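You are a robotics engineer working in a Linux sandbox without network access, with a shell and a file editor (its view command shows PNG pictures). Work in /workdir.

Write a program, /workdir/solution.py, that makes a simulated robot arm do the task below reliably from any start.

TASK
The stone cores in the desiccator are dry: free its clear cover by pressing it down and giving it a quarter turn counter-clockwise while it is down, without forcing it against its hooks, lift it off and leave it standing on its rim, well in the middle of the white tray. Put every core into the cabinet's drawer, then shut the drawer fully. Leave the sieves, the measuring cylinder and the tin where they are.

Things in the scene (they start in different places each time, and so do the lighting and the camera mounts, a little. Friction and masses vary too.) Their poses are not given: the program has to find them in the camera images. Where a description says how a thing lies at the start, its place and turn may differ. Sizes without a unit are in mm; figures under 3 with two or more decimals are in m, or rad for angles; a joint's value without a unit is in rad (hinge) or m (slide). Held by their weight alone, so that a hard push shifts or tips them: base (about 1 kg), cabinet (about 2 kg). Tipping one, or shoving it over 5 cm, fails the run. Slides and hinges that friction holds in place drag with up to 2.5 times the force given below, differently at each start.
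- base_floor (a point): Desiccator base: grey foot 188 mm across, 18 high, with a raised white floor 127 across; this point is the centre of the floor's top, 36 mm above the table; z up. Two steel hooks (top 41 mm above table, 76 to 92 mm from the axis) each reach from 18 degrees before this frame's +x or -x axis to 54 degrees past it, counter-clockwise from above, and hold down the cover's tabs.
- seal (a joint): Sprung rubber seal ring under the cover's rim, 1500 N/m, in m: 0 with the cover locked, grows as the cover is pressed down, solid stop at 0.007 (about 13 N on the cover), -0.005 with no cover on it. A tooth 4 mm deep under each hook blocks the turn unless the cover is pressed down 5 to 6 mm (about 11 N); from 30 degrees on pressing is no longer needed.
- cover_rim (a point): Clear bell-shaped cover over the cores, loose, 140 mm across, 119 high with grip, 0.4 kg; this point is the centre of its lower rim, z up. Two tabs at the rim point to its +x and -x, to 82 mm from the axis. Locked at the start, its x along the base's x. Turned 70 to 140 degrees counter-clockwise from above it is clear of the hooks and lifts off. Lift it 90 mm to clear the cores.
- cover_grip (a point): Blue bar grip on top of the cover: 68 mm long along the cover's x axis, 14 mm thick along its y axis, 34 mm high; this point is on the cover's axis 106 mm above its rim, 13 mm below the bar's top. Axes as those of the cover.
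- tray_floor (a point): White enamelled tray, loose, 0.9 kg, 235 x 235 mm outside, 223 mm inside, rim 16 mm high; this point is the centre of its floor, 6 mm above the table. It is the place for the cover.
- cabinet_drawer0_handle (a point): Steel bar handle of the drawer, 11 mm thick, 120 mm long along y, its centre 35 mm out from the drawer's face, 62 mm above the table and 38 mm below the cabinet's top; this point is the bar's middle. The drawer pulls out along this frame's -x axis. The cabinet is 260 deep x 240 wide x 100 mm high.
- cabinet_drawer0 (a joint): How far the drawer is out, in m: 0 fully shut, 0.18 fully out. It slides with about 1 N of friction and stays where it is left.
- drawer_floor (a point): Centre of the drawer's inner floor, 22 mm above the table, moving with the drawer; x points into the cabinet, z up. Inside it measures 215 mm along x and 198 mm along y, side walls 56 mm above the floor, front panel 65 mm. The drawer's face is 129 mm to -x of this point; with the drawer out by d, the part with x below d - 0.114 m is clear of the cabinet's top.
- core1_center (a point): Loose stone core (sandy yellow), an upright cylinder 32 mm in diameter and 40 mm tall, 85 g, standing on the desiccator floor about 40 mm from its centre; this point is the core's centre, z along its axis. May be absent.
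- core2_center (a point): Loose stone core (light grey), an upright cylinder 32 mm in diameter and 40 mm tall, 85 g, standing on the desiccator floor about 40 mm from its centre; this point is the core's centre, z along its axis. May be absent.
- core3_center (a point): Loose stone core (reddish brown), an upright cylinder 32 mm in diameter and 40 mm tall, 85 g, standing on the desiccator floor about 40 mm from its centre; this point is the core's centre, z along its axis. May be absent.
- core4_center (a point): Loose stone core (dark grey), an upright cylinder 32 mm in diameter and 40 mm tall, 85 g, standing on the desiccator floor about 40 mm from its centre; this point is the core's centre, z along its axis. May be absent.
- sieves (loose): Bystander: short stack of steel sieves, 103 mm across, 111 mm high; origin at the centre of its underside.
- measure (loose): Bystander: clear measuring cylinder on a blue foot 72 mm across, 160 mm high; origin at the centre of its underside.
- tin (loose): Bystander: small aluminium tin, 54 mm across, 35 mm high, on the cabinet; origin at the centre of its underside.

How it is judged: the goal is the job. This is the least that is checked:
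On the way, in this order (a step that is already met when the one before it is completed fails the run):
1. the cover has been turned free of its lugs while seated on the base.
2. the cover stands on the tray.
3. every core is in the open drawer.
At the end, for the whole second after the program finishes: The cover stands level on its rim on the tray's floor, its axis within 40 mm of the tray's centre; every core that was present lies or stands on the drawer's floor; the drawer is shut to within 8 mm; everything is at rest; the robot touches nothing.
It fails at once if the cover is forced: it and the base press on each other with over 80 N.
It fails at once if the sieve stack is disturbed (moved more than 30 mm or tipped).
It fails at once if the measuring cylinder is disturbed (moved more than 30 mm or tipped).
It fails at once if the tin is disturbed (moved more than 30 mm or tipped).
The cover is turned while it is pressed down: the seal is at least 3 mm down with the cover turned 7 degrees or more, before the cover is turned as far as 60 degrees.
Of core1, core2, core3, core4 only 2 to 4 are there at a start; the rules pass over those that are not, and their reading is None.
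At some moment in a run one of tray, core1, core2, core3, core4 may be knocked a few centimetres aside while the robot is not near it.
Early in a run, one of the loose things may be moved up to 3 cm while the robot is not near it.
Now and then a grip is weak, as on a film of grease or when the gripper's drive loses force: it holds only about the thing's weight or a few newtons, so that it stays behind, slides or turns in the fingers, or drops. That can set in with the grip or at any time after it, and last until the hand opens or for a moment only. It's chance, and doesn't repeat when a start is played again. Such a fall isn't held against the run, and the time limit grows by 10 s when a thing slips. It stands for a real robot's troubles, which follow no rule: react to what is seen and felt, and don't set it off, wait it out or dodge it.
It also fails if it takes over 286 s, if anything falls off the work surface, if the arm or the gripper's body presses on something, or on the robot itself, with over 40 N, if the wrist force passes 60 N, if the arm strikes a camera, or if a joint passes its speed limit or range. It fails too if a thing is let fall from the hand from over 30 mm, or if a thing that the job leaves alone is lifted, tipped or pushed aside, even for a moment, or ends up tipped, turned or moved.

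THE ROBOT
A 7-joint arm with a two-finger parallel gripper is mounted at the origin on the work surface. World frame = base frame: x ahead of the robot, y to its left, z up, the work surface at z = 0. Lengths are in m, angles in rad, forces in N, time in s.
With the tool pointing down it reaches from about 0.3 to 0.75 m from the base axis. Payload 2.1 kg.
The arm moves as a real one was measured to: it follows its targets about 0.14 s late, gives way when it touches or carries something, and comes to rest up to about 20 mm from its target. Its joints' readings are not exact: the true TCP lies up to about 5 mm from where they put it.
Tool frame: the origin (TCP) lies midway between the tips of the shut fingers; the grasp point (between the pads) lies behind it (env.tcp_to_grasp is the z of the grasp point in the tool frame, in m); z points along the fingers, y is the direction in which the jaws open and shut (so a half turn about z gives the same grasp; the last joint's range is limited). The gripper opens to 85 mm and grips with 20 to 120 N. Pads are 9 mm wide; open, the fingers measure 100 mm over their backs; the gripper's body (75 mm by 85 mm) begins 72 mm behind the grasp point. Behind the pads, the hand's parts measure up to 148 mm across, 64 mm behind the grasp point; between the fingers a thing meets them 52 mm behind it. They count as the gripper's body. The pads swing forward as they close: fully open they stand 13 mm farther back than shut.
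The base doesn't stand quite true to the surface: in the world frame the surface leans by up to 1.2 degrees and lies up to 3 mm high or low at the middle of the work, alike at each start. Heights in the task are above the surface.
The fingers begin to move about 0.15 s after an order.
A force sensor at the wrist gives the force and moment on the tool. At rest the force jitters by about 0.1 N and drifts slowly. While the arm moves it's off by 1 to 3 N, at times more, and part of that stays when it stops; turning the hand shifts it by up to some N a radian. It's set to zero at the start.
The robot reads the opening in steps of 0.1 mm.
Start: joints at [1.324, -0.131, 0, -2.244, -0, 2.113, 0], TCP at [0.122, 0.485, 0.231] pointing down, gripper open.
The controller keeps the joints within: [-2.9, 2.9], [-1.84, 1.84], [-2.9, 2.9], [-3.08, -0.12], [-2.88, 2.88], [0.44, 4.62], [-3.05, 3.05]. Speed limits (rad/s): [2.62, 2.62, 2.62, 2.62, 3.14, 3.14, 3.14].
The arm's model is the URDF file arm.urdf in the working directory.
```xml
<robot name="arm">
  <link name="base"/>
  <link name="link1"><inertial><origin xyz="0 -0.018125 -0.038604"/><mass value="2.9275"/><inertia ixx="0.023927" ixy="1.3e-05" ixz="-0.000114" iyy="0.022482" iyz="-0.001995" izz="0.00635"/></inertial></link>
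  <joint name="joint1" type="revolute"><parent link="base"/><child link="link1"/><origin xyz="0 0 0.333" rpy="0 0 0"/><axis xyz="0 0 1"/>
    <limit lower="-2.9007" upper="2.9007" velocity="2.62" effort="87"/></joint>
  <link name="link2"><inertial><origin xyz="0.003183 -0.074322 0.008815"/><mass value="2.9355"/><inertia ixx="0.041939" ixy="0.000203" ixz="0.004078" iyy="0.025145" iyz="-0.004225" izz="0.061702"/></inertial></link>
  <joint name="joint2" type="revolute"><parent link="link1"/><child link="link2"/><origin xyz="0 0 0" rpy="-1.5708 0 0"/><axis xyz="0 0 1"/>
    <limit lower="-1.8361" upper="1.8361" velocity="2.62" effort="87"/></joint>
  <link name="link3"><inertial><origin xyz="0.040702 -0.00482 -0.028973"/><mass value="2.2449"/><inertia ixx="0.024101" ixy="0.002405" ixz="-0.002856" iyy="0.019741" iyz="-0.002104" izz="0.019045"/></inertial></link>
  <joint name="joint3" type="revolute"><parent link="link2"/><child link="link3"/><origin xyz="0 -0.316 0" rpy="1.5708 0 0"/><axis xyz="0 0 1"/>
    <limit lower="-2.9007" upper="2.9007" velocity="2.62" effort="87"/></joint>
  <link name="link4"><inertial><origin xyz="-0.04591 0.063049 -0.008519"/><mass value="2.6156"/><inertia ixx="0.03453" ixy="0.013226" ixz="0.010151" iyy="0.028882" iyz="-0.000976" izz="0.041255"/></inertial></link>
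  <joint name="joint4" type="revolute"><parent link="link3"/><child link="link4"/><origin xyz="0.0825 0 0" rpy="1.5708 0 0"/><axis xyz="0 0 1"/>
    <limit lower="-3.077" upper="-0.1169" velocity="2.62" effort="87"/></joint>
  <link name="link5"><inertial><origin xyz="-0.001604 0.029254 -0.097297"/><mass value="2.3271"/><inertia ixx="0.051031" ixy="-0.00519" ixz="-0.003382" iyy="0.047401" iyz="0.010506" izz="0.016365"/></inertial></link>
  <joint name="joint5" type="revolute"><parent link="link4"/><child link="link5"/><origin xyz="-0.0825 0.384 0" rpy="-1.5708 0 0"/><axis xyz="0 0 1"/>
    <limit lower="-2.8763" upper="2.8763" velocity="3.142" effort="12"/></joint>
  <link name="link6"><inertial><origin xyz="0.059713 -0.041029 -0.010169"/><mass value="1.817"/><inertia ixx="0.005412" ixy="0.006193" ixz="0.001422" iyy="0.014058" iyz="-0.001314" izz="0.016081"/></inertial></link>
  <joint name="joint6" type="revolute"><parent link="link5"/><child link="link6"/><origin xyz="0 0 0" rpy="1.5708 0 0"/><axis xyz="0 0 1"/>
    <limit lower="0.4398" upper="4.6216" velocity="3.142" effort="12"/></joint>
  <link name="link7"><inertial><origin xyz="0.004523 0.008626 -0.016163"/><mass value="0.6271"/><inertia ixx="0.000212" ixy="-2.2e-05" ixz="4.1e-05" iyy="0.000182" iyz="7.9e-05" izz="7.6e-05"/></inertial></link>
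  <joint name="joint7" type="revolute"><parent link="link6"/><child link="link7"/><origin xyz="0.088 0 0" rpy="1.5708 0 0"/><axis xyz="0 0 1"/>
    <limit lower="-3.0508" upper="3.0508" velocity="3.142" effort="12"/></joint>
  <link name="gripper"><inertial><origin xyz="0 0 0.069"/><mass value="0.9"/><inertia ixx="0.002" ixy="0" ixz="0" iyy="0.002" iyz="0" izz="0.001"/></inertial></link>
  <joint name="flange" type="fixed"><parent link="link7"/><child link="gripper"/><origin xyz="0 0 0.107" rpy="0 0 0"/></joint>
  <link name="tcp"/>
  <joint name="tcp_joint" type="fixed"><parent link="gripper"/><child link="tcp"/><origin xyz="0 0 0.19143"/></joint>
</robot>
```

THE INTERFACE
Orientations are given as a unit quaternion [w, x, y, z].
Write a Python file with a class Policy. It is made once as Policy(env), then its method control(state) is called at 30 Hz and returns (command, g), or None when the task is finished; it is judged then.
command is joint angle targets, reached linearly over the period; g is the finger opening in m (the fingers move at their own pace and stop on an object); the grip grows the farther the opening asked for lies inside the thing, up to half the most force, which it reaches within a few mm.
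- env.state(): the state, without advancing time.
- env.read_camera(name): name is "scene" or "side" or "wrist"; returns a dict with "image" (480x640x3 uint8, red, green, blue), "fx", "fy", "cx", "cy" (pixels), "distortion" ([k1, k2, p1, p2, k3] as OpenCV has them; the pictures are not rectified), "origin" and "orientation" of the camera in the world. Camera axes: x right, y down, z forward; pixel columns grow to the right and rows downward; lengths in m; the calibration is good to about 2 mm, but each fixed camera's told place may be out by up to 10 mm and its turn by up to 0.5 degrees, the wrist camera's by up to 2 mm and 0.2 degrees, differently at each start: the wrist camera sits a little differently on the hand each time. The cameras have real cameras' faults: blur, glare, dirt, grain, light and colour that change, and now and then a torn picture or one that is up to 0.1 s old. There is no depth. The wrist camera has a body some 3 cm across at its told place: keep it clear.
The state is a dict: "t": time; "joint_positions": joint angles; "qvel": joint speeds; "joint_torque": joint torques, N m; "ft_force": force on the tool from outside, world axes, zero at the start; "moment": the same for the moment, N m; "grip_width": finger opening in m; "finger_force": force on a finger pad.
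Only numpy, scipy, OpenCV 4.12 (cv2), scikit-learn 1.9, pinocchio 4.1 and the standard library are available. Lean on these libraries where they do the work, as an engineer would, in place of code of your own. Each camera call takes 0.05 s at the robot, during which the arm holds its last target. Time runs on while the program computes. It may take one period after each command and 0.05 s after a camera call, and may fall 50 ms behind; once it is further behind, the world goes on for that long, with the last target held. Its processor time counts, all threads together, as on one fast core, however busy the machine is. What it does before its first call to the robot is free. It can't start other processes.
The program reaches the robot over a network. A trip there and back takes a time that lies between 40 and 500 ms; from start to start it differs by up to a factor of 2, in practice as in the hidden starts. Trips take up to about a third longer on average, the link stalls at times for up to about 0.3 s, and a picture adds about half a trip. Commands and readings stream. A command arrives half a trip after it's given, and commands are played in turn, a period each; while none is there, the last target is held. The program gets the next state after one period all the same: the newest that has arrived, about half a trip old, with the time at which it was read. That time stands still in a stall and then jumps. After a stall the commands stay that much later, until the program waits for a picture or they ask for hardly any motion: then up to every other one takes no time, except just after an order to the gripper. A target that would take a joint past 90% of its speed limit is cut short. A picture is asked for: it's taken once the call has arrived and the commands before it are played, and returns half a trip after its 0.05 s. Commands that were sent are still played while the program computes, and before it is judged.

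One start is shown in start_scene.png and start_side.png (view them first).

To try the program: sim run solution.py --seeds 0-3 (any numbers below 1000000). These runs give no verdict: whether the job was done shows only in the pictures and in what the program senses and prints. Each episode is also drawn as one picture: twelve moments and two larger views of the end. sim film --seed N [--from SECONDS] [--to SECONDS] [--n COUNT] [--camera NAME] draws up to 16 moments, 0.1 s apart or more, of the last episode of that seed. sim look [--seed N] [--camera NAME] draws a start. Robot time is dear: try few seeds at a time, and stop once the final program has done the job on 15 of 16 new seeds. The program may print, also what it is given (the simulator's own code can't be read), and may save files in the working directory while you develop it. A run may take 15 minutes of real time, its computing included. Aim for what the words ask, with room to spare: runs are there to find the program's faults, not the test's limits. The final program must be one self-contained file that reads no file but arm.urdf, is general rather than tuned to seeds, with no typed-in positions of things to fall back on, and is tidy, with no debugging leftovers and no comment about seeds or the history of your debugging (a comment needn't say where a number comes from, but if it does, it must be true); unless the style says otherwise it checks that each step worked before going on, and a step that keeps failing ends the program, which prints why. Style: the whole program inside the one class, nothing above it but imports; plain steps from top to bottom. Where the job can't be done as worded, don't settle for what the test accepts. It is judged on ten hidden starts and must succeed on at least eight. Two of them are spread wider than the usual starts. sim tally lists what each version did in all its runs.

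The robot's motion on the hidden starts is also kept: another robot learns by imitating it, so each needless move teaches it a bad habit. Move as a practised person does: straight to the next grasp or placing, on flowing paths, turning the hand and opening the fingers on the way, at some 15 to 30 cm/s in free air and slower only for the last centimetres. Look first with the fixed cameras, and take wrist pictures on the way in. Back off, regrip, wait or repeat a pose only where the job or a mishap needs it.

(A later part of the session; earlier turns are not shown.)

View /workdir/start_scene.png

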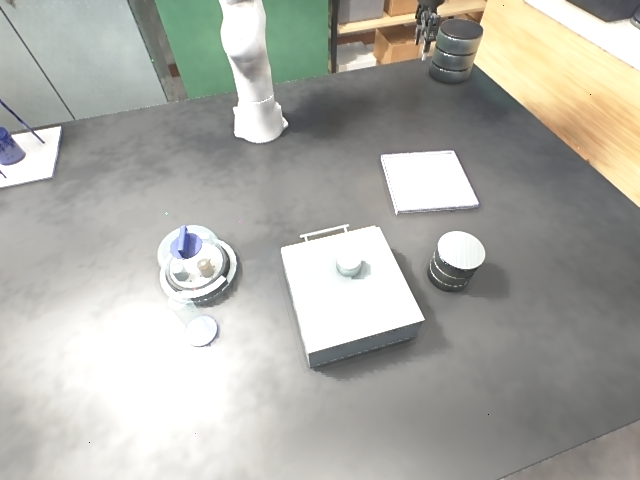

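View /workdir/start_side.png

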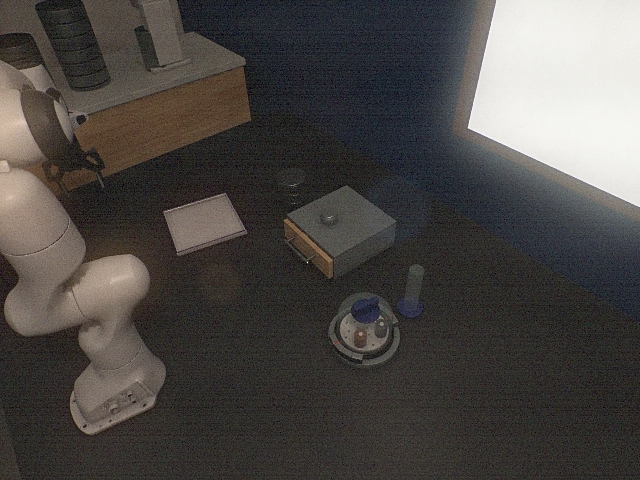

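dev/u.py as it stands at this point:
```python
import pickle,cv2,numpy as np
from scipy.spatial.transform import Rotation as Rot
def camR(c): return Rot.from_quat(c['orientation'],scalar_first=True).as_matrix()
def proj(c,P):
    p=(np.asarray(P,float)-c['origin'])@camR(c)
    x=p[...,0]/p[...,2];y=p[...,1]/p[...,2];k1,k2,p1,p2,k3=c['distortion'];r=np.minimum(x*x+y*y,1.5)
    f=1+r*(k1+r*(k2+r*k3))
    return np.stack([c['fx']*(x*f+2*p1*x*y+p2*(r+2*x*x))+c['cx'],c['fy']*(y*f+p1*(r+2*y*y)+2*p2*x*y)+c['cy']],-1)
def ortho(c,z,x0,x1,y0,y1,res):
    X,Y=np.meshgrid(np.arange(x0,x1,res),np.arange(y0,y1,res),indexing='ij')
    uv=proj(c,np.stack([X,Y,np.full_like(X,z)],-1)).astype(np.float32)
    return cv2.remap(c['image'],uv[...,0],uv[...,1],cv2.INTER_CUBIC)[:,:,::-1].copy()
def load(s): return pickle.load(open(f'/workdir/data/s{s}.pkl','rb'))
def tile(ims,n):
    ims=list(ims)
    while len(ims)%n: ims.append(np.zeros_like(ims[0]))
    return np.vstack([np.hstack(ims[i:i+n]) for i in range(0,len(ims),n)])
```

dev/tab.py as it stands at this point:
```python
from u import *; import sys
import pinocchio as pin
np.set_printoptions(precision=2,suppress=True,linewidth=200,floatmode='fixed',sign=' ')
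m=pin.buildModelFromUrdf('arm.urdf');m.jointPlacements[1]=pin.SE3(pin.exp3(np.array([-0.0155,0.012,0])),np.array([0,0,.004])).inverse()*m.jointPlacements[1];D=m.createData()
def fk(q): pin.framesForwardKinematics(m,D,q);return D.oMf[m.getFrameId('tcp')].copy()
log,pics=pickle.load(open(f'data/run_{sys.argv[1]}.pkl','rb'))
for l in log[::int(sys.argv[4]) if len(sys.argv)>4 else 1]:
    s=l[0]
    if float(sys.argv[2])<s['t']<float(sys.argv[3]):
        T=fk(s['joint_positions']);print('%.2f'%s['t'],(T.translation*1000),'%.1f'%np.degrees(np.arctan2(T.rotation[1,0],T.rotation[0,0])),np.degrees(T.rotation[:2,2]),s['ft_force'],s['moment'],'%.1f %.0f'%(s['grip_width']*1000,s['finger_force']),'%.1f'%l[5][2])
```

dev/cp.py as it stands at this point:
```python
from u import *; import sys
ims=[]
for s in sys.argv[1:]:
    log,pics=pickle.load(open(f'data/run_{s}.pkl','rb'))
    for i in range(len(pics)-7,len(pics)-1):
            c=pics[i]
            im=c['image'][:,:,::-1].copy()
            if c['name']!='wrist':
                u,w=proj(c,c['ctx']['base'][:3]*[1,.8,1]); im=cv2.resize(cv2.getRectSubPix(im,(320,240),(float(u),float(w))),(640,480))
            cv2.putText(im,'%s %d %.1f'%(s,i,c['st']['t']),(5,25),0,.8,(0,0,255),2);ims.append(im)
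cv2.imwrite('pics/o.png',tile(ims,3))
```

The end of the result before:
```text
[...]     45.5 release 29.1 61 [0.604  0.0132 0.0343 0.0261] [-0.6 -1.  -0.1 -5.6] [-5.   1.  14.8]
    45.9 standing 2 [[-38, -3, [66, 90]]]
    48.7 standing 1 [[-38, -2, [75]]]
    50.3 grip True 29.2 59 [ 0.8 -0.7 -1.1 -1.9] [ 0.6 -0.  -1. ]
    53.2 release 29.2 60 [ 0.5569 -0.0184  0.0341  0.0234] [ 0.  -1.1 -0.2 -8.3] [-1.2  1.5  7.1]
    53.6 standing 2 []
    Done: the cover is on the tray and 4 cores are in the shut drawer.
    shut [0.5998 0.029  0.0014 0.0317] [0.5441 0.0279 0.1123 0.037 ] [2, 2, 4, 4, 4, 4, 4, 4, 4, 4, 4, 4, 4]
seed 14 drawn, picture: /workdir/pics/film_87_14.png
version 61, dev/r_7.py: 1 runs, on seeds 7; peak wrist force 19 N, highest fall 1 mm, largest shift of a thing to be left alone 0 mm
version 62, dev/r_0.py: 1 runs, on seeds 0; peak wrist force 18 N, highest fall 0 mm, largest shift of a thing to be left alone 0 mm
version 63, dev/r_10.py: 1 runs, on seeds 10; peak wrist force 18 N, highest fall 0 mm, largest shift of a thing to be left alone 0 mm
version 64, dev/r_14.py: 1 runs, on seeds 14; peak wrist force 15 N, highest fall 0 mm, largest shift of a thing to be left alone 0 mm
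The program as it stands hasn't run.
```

View /workdir/pics/film_86_7.png

```bash
cd /workdir && cat > dev/cp.py <<'E'
from u import *; import sys
ims=[]
for s in sys.argv[1:]:
    log,pics=pickle.load(open(f'data/run_{s}.pkl','rb'))
    for i,c in enumerate(pics[:-1]):
        if 12<c['st']['t'] and (c['name']!='wrist' or np.linalg.norm((c['goal']-c['ctx']['base'])[:2])<.1):
            u,w=proj(c,c['ctx']['base'][:3]+[0,0,.05]);n=260 if c['name']=='wrist' else 90
            im=cv2.resize(cv2.getRectSubPix(c['image'][:,:,::-1].copy(),(n,n),(float(np.clip(u,0,639)),float(np.clip(w,0,479)))),(240,240),interpolation=cv2.INTER_CUBIC)
            cv2.putText(im,'%s %d %.1f'%(s,i,c['st']['t']),(5,15),0,.5,(0,0,255),2);ims.append(im)
cv2.imwrite('pics/o.png',tile(ims,8))
E
python dev/cp.py 0 10; python dev/tab.py 7 55.5 60 2; python dev/tab.py 14 55.5 60 2
```

View /workdir/pics/o.png

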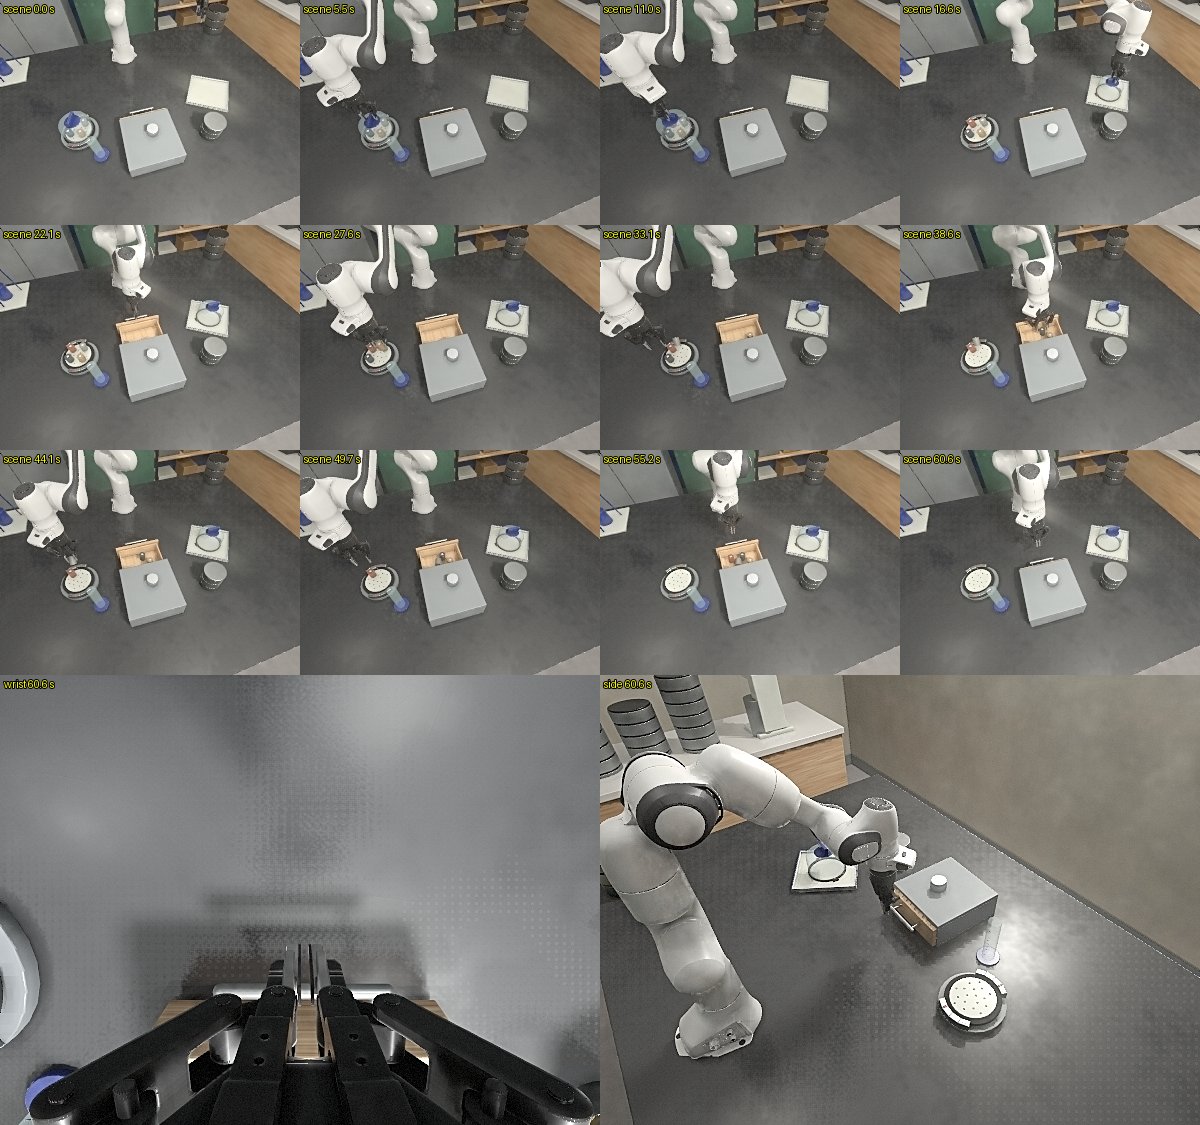

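```text
55.52 [369.38 -17.11  83.38] -2.6 [-0.05  0.29] [-0.44 -0.31 -0.51] [ 0.06  0.00 -0.02] 4.0 0 0.0
55.58 [371.32 -16.82  71.81] -2.6 [ 0.01  0.32] [-0.27 -0.66 -0.21] [ 0.07 -0.04 -0.02] 4.0 0 0.0
55.65 [373.41 -16.93  61.42] -2.6 [ 0.06  0.35] [-1.06 -1.99 -0.28] [ 0.07  0.02  0.00] 4.0 0 0.0
55.72 [376.89 -17.56  54.31] -2.7 [ 0.06  0.37] [-1.60 -1.63 -1.97] [ 0.08  0.04 -0.02] 4.0 0 0.0
55.78 [382.57 -18.55  51.18] -2.8 [ 0.10  0.38] [-0.72 -1.52 -1.69] [ 0.06  0.01 -0.02] 4.0 0 0.0
55.85 [389.84 -19.65  51.03] -2.9 [ 0.26  0.37] [ 0.52 -2.46 -0.55] [ 0.05 -0.00 -0.00] 4.0 0 0.0
55.92 [397.89 -20.65  52.28] -3.0 [ 0.56  0.35] [-1.35 -0.88  1.99] [ 0.12  0.55 -0.01] 4.0 2 0.0
55.98 [402.48 -21.13  52.60] -3.1 [ 0.27  0.35] [-2.09 -0.15  0.18] [ 0.23  0.50 -0.02] 4.0 1 0.0
56.05 [407.88 -21.46  52.79] -3.1 [ 0.10  0.35] [-3.10 -0.95 -0.67] [ 0.23  0.55 -0.01] 4.0 1 0.0
56.12 [414.45 -21.81  52.97] -3.1 [ 0.00  0.34] [-3.48  0.20 -1.30] [ 0.19  0.55 -0.02] 4.0 1 0.0
56.18 [422.17 -22.25  53.18] -3.1 [-0.03  0.34] [-2.46 -0.96 -0.70] [ 0.19  0.55 -0.02] 4.0 1 0.0
56.25 [430.62 -22.72  53.40] -3.1 [-0.02  0.32] [-1.50 -0.31 -0.85] [ 0.17  0.51 -0.02] 4.0 1 0.0
56.32 [439.43 -23.20  53.65] -3.1 [-0.00  0.31] [-1.96  0.22 -1.07] [ 0.16  0.48 -0.01] 4.0 1 0.0
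56.38 [448.28 -23.70  53.83] -3.1 [ 0.02  0.30] [-1.94  0.17 -0.98] [ 0.19  0.48 -0.02] 4.0 1 0.0
56.45 [457.16 -24.18  54.00] -3.1 [ 0.04  0.29] [-2.08 -1.48 -2.02] [ 0.21  0.48 -0.00] 4.0 1 0.0
56.52 [465.92 -24.66  54.06] -3.1 [ 0.05  0.28] [-2.83 -1.39 -1.37] [ 0.25  0.47 -0.01] 4.0 1 0.0
56.58 [474.61 -25.14  54.08] -3.0 [ 0.05  0.26] [-1.60 -1.38 -0.85] [ 0.31  0.48 -0.01] 4.0 1 0.0
56.65 [483.26 -25.61  54.09] -3.0 [ 0.05  0.25] [-1.93 -1.44 -1.89] [ 0.35  0.48 -0.00] 4.0 1 0.0
56.72 [491.88 -26.10  54.12] -3.0 [ 0.05  0.24] [-1.32 -0.95 -1.07] [ 0.36  0.45 -0.00] 4.0 1 0.0
56.78 [500.28 -26.56  54.16] -2.9 [ 0.06  0.23] [-2.52 -1.32 -0.81] [ 0.32  0.40 -0.01] 4.0 1 0.0
56.85 [507.97 -26.97  54.21] -2.9 [ 0.08  0.21] [-0.84 -0.41 -1.25] [ 0.27  0.33 -0.01] 4.0 1 0.0
56.92 [514.40 -27.31  54.29] -2.8 [ 0.10  0.20] [-0.70 -0.95 -0.75] [ 0.23  0.27 -0.01] 4.0 1 0.0
56.98 [519.22 -27.58  54.34] -2.8 [ 0.13  0.20] [ 0.65 -1.64 -1.32] [ 0.22  0.26 -0.01] 4.0 0 0.0
57.05 [522.56 -27.78  54.35] -2.8 [ 0.14  0.19] [-1.31 -1.33 -0.86] [ 0.23  0.29 -0.02] 4.0 0 0.0
57.12 [524.99 -27.92  54.37] -2.8 [ 0.14  0.19] [-1.85 -0.31 -0.69] [ 0.28  0.33  0.01] 4.0 1 0.0
57.18 [526.92 -28.02  54.36] -2.8 [ 0.12  0.18] [-1.82 -1.22 -0.61] [ 0.26  0.32 -0.00] 4.0 1 0.0
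57.25 [528.45 -28.10  54.37] -2.8 [ 0.11  0.18] [-1.09 -1.31 -0.56] [ 0.21  0.29 -0.02] 4.0 0 0.0
57.32 [529.49 -28.14  54.42] -2.8 [ 0.11  0.18] [-1.21 -0.71 -1.06] [ 0.18  0.29 -0.02] 4.0 0 0.0
57.38 [529.88 -28.13  54.42] -2.8 [ 0.10  0.18] [-1.04 -0.89 -1.04] [ 0.15  0.28 -0.02] 4.0 0 0.0
57.45 [529.85 -28.10  54.40] -2.8 [ 0.09  0.18] [-1.21 -0.99 -0.98] [ 0.12  0.23 -0.02] 4.0 0 0.0
57.52 [529.84 -28.09  54.42] -2.8 [ 0.08  0.18] [-1.07 -1.22 -0.81] [ 0.09  0.20 -0.01] 4.0 0 0.0
57.58 [529.81 -28.07  54.39] -2.8 [ 0.08  0.18] [-1.14 -1.08 -0.64] [ 0.04  0.17 -0.01] 4.0 0 0.0
57.65 [529.91 -28.05  54.38] -2.8 [ 0.03  0.18] [-1.35 -1.32 -0.64] [ 0.04  0.35 -0.01] 4.0 1 0.0
57.72 [530.11 -28.06  54.34] -2.8 [-0.08  0.19] [-1.49 -1.17 -0.47] [ 0.02  0.37 -0.01] 4.0 1 0.0
57.78 [530.63 -28.06  54.41] -2.8 [-0.15  0.19] [-1.81 -1.37 -0.63] [-0.01  0.36 -0.02] 4.0 1 0.0
57.85 [531.37 -28.08  54.41] -2.8 [-0.19  0.19] [-2.12 -1.42 -0.14] [-0.03  0.58 -0.01] 4.0 1 0.0
57.92 [531.44 -28.09  54.26] -2.7 [-0.35  0.19] [-3.27 -1.91  1.05] [-0.03  0.83 -0.02] 4.0 2 0.0
57.98 [531.21 -28.05  54.27] -2.7 [-0.46  0.19] [-1.82 -2.00  0.72] [-0.08  0.44 -0.01] 4.0 1 0.0
58.05 [531.15 -28.05  54.30] -2.7 [-0.46  0.19] [-1.34 -2.07  0.31] [-0.12  0.28 -0.02] 4.0 1 0.0
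58.12 [530.34 -27.81  54.34] -2.7 [-0.37  0.20] [ 0.84 -0.93 -0.05] [ 0.04 -0.12 -0.01] 4.0 0 0.0
58.18 [527.67 -27.19  54.52] -2.7 [-0.18  0.21] [ 0.34 -1.52 -1.05] [ 0.07 -0.11 -0.01] 4.0 0 0.0
58.25 [522.87 -26.44  55.62] -2.6 [-0.03  0.22] [-0.20 -1.66 -0.80] [ 0.06 -0.05 -0.01] 4.0 0 0.0
58.32 [517.82 -25.90  59.56] -2.6 [ 0.13  0.22] [-1.15 -0.96 -2.11] [ 0.07  0.03 -0.01] 4.0 0 0.0
58.38 [513.96 -25.60  67.45] -2.6 [ 0.37  0.21] [ 0.13 -0.83 -1.68] [ 0.08 -0.01 -0.01] 4.0 0 0.0
58.45 [509.98 -25.46  78.26] -2.6 [ 0.41  0.18] [ 0.24 -1.15  0.57] [ 0.05 -0.03 -0.00] 4.0 0 0.0
58.52 [505.80 -25.25  90.19] -2.5 [ 0.36  0.16] [ 0.54 -1.97  1.92] [ 0.06 -0.02 -0.03] 4.0 0 0.0
58.58 [501.32 -24.95 101.52] -2.5 [ 0.24  0.14] [-0.37 -2.19  1.17] [ 0.06 -0.02 -0.01] 4.0 0 0.0
58.65 [496.99 -24.61 110.59] -2.5 [ 0.10  0.12] [ 0.18 -2.41  0.96] [ 0.07 -0.01 -0.00] 4.0 0 0.0
58.72 [493.52 -24.31 115.85] -2.4 [-0.04  0.11] [-0.46 -1.46  1.61] [ 0.05  0.02 -0.00] 4.0 0 0.0
58.78 [491.32 -24.14 117.11] -2.4 [-0.18  0.11] [-0.62 -1.13  0.71] [ 0.05 -0.01 -0.01] 4.0 0 0.0
55.53 [ 455.75   24.53   50.17] 1.5 [ 0.27  0.32] [-2.98  1.98 -1.46] [ 0.42  0.75  0.01] 4.0 1 0.0
55.60 [ 460.44   24.57   50.43] 1.4 [ 0.05  0.29] [-2.17  1.22 -0.99] [ 0.23  0.63 -0.01] 4.0 1 0.0
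55.67 [ 466.20   24.70   50.56] 1.4 [-0.09  0.27] [-2.86  1.01 -1.39] [ 0.25  0.68 -0.01] 4.0 1 0.0
55.73 [ 473.20   24.89   50.64] 1.4 [-0.16  0.26] [-3.23  1.25 -2.05] [ 0.24  0.70 -0.01] 4.0 1 0.0
55.80 [ 481.27   25.05   50.77] 1.5 [-0.18  0.25] [-3.63  1.43 -1.49] [ 0.27  0.65 -0.01] 4.0 1 0.0
55.87 [ 490.00   25.21   51.00] 1.6 [-0.16  0.23] [-1.04  1.22 -2.16] [ 0.27  0.62  0.00] 4.0 1 0.0
55.93 [ 498.93   25.35   51.24] 1.6 [-0.14  0.22] [-1.96  0.63 -1.44] [ 0.27  0.61 -0.00] 4.0 1 0.0
56.00 [ 507.90   25.47   51.48] 1.7 [-0.11  0.21] [-2.38  1.70 -2.17] [ 0.26  0.60  0.00] 4.0 1 0.0
56.07 [ 516.82   25.67   51.71] 1.7 [-0.08  0.20] [-2.56  1.27 -1.99] [ 0.26  0.59  0.02] 4.0 1 0.0
56.13 [ 525.60   25.86   51.87] 1.7 [-0.07  0.19] [-2.76  0.63 -0.91] [ 0.24  0.59 -0.00] 4.0 1 0.0
56.20 [ 534.33   26.08   52.00] 1.7 [-0.06  0.18] [-1.85  0.90 -1.05] [ 0.22  0.60  0.01] 4.0 1 0.0
56.27 [ 542.94   26.34   52.07] 1.8 [-0.06  0.16] [-3.18  1.70 -1.42] [ 0.22  0.59 -0.00] 4.0 1 0.0
56.33 [ 551.47   26.59   52.09] 1.8 [-0.06  0.15] [-1.59  0.79 -1.08] [ 0.20  0.57  0.01] 4.0 1 0.0
56.40 [ 559.57   26.85   52.07] 1.8 [-0.06  0.14] [-1.61  0.86 -1.30] [ 0.18  0.51  0.01] 4.0 1 0.0
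56.46 [ 565.96   27.05   52.07] 1.8 [-0.05  0.13] [-0.58  0.54 -1.94] [ 0.14  0.45 -0.01] 4.0 1 0.0
56.52 [ 571.94   27.21   52.10] 1.8 [-0.02  0.12] [-0.57 -0.28 -2.01] [ 0.12  0.39 -0.01] 4.0 1 0.0
56.59 [ 576.37   27.36   52.16] 1.8 [ 0.01  0.12] [-0.73 -0.22 -0.99] [ 0.08  0.39  0.00] 4.0 1 0.0
56.67 [ 579.76   27.49   52.19] 1.8 [ 0.02  0.11] [-1.65 -0.54 -1.71] [ 0.08  0.43  0.01] 4.0 1 0.0
56.73 [ 581.98   27.55   52.21] 1.8 [ 0.01  0.11] [-2.45 -0.40 -0.93] [ 0.07  0.44 -0.01] 4.0 1 0.0
56.80 [ 583.79   27.65   52.27] 1.8 [-0.00  0.10] [-2.11 -0.04 -1.24] [ 0.02  0.44 -0.01] 4.0 1 0.0
56.85 [ 584.87   27.68   52.32] 1.8 [-0.01  0.10] [-1.92  0.19 -1.23] [ 0.02  0.42  0.00] 4.0 1 0.0
56.92 [ 585.92   27.72   52.42] 1.8 [-0.01  0.10] [-1.68 -0.22 -0.85] [ 0.03  0.40  0.01] 4.0 1 0.0
57.00 [ 586.25   27.75   52.49] 1.8 [-0.01  0.10] [-1.80 -0.03 -1.07] [ 0.03  0.41 -0.00] 4.0 1 0.0
57.07 [ 586.25   27.75   52.50] 1.8 [-0.01  0.10] [-1.77  0.02 -1.15] [ 0.04  0.38 -0.01] 4.0 1 0.0
57.13 [ 586.23   27.75   52.49] 1.8 [-0.01  0.10] [-1.73  0.05 -0.93] [ 0.04  0.35 -0.00] 4.0 1 0.0
57.20 [ 586.27   27.75   52.48] 1.8 [-0.02  0.10] [-2.35 -0.05 -0.81] [ 0.04  0.46  0.01] 4.0 1 0.0
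57.26 [ 586.49   27.74   52.44] 1.8 [-0.08  0.09] [-2.27 -0.22 -0.79] [ 0.03  0.50 -0.01] 4.0 1 0.0
57.33 [ 587.14   27.76   52.50] 1.8 [-0.13  0.09] [-2.25  0.28 -1.30] [ 0.03  0.48 -0.00] 4.0 1 0.0
57.40 [ 587.41   27.78   52.36] 1.8 [-0.28  0.08] [-3.39  0.12  0.47] [ 0.05  0.87 -0.00] 4.0 2 0.0
57.46 [ 587.38   27.77   52.44] 1.8 [-0.43  0.07] [-3.05  0.25  0.22] [ 0.02  0.83 -0.01] 4.0 2 0.0
57.52 [ 587.23   27.77   52.44] 1.8 [-0.47  0.06] [-2.10  0.09 -0.35] [-0.01  0.49 -0.00] 4.0 1 0.0
57.60 [ 586.93   27.78   52.43] 1.8 [-0.44  0.07] [ 0.19  0.34 -0.13] [ 0.08 -0.04  0.00] 4.0 0 0.0
57.67 [ 586.07   27.94   52.80] 1.8 [-0.16  0.09] [ 0.73 -0.43 -0.41] [ 0.09 -0.14 -0.00] 4.0 0 0.0
57.73 [ 582.69   28.11   53.62] 1.9 [ 0.09  0.13] [-0.01 -0.68 -0.88] [ 0.09 -0.08  0.00] 4.0 0 0.0
57.80 [ 577.65   28.20   56.22] 1.9 [ 0.24  0.15] [-0.54 -0.42 -1.06] [ 0.09 -0.04  0.01] 4.0 0 0.0
57.86 [ 573.69   28.22   61.39] 1.9 [ 0.41  0.17] [-1.38 -0.78 -0.86] [ 0.10 -0.01 -0.00] 4.0 0 0.0
57.93 [ 569.39   28.13   72.03] 1.9 [ 0.61  0.19] [-0.79 -0.80 -0.12] [ 0.10 -0.01 -0.01] 4.0 0 0.0
58.00 [ 565.12   27.89   83.52] 2.0 [ 0.58  0.18] [ 0.64 -0.86 -0.31] [ 0.08 -0.04 -0.01] 4.0 0 0.0
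58.06 [ 561.02   27.65   93.62] 2.0 [ 0.46  0.15] [-0.23 -0.72  0.41] [ 0.07 -0.03 -0.00] 4.0 0 0.0
58.12 [ 556.24   27.57  103.95] 2.0 [ 0.30  0.13] [-1.16  1.27  1.52] [ 0.08 -0.02 -0.01] 4.0 0 0.0
58.20 [ 551.48   27.63  111.99] 2.0 [ 0.09  0.10] [-0.13  0.06  1.59] [ 0.08  0.01 -0.02] 4.0 0 0.0
58.26 [ 548.74   27.76  114.69] 2.1 [-0.07  0.09] [-0.72  0.02  0.79] [ 0.08 -0.01 -0.00] 4.0 0 0.0
```

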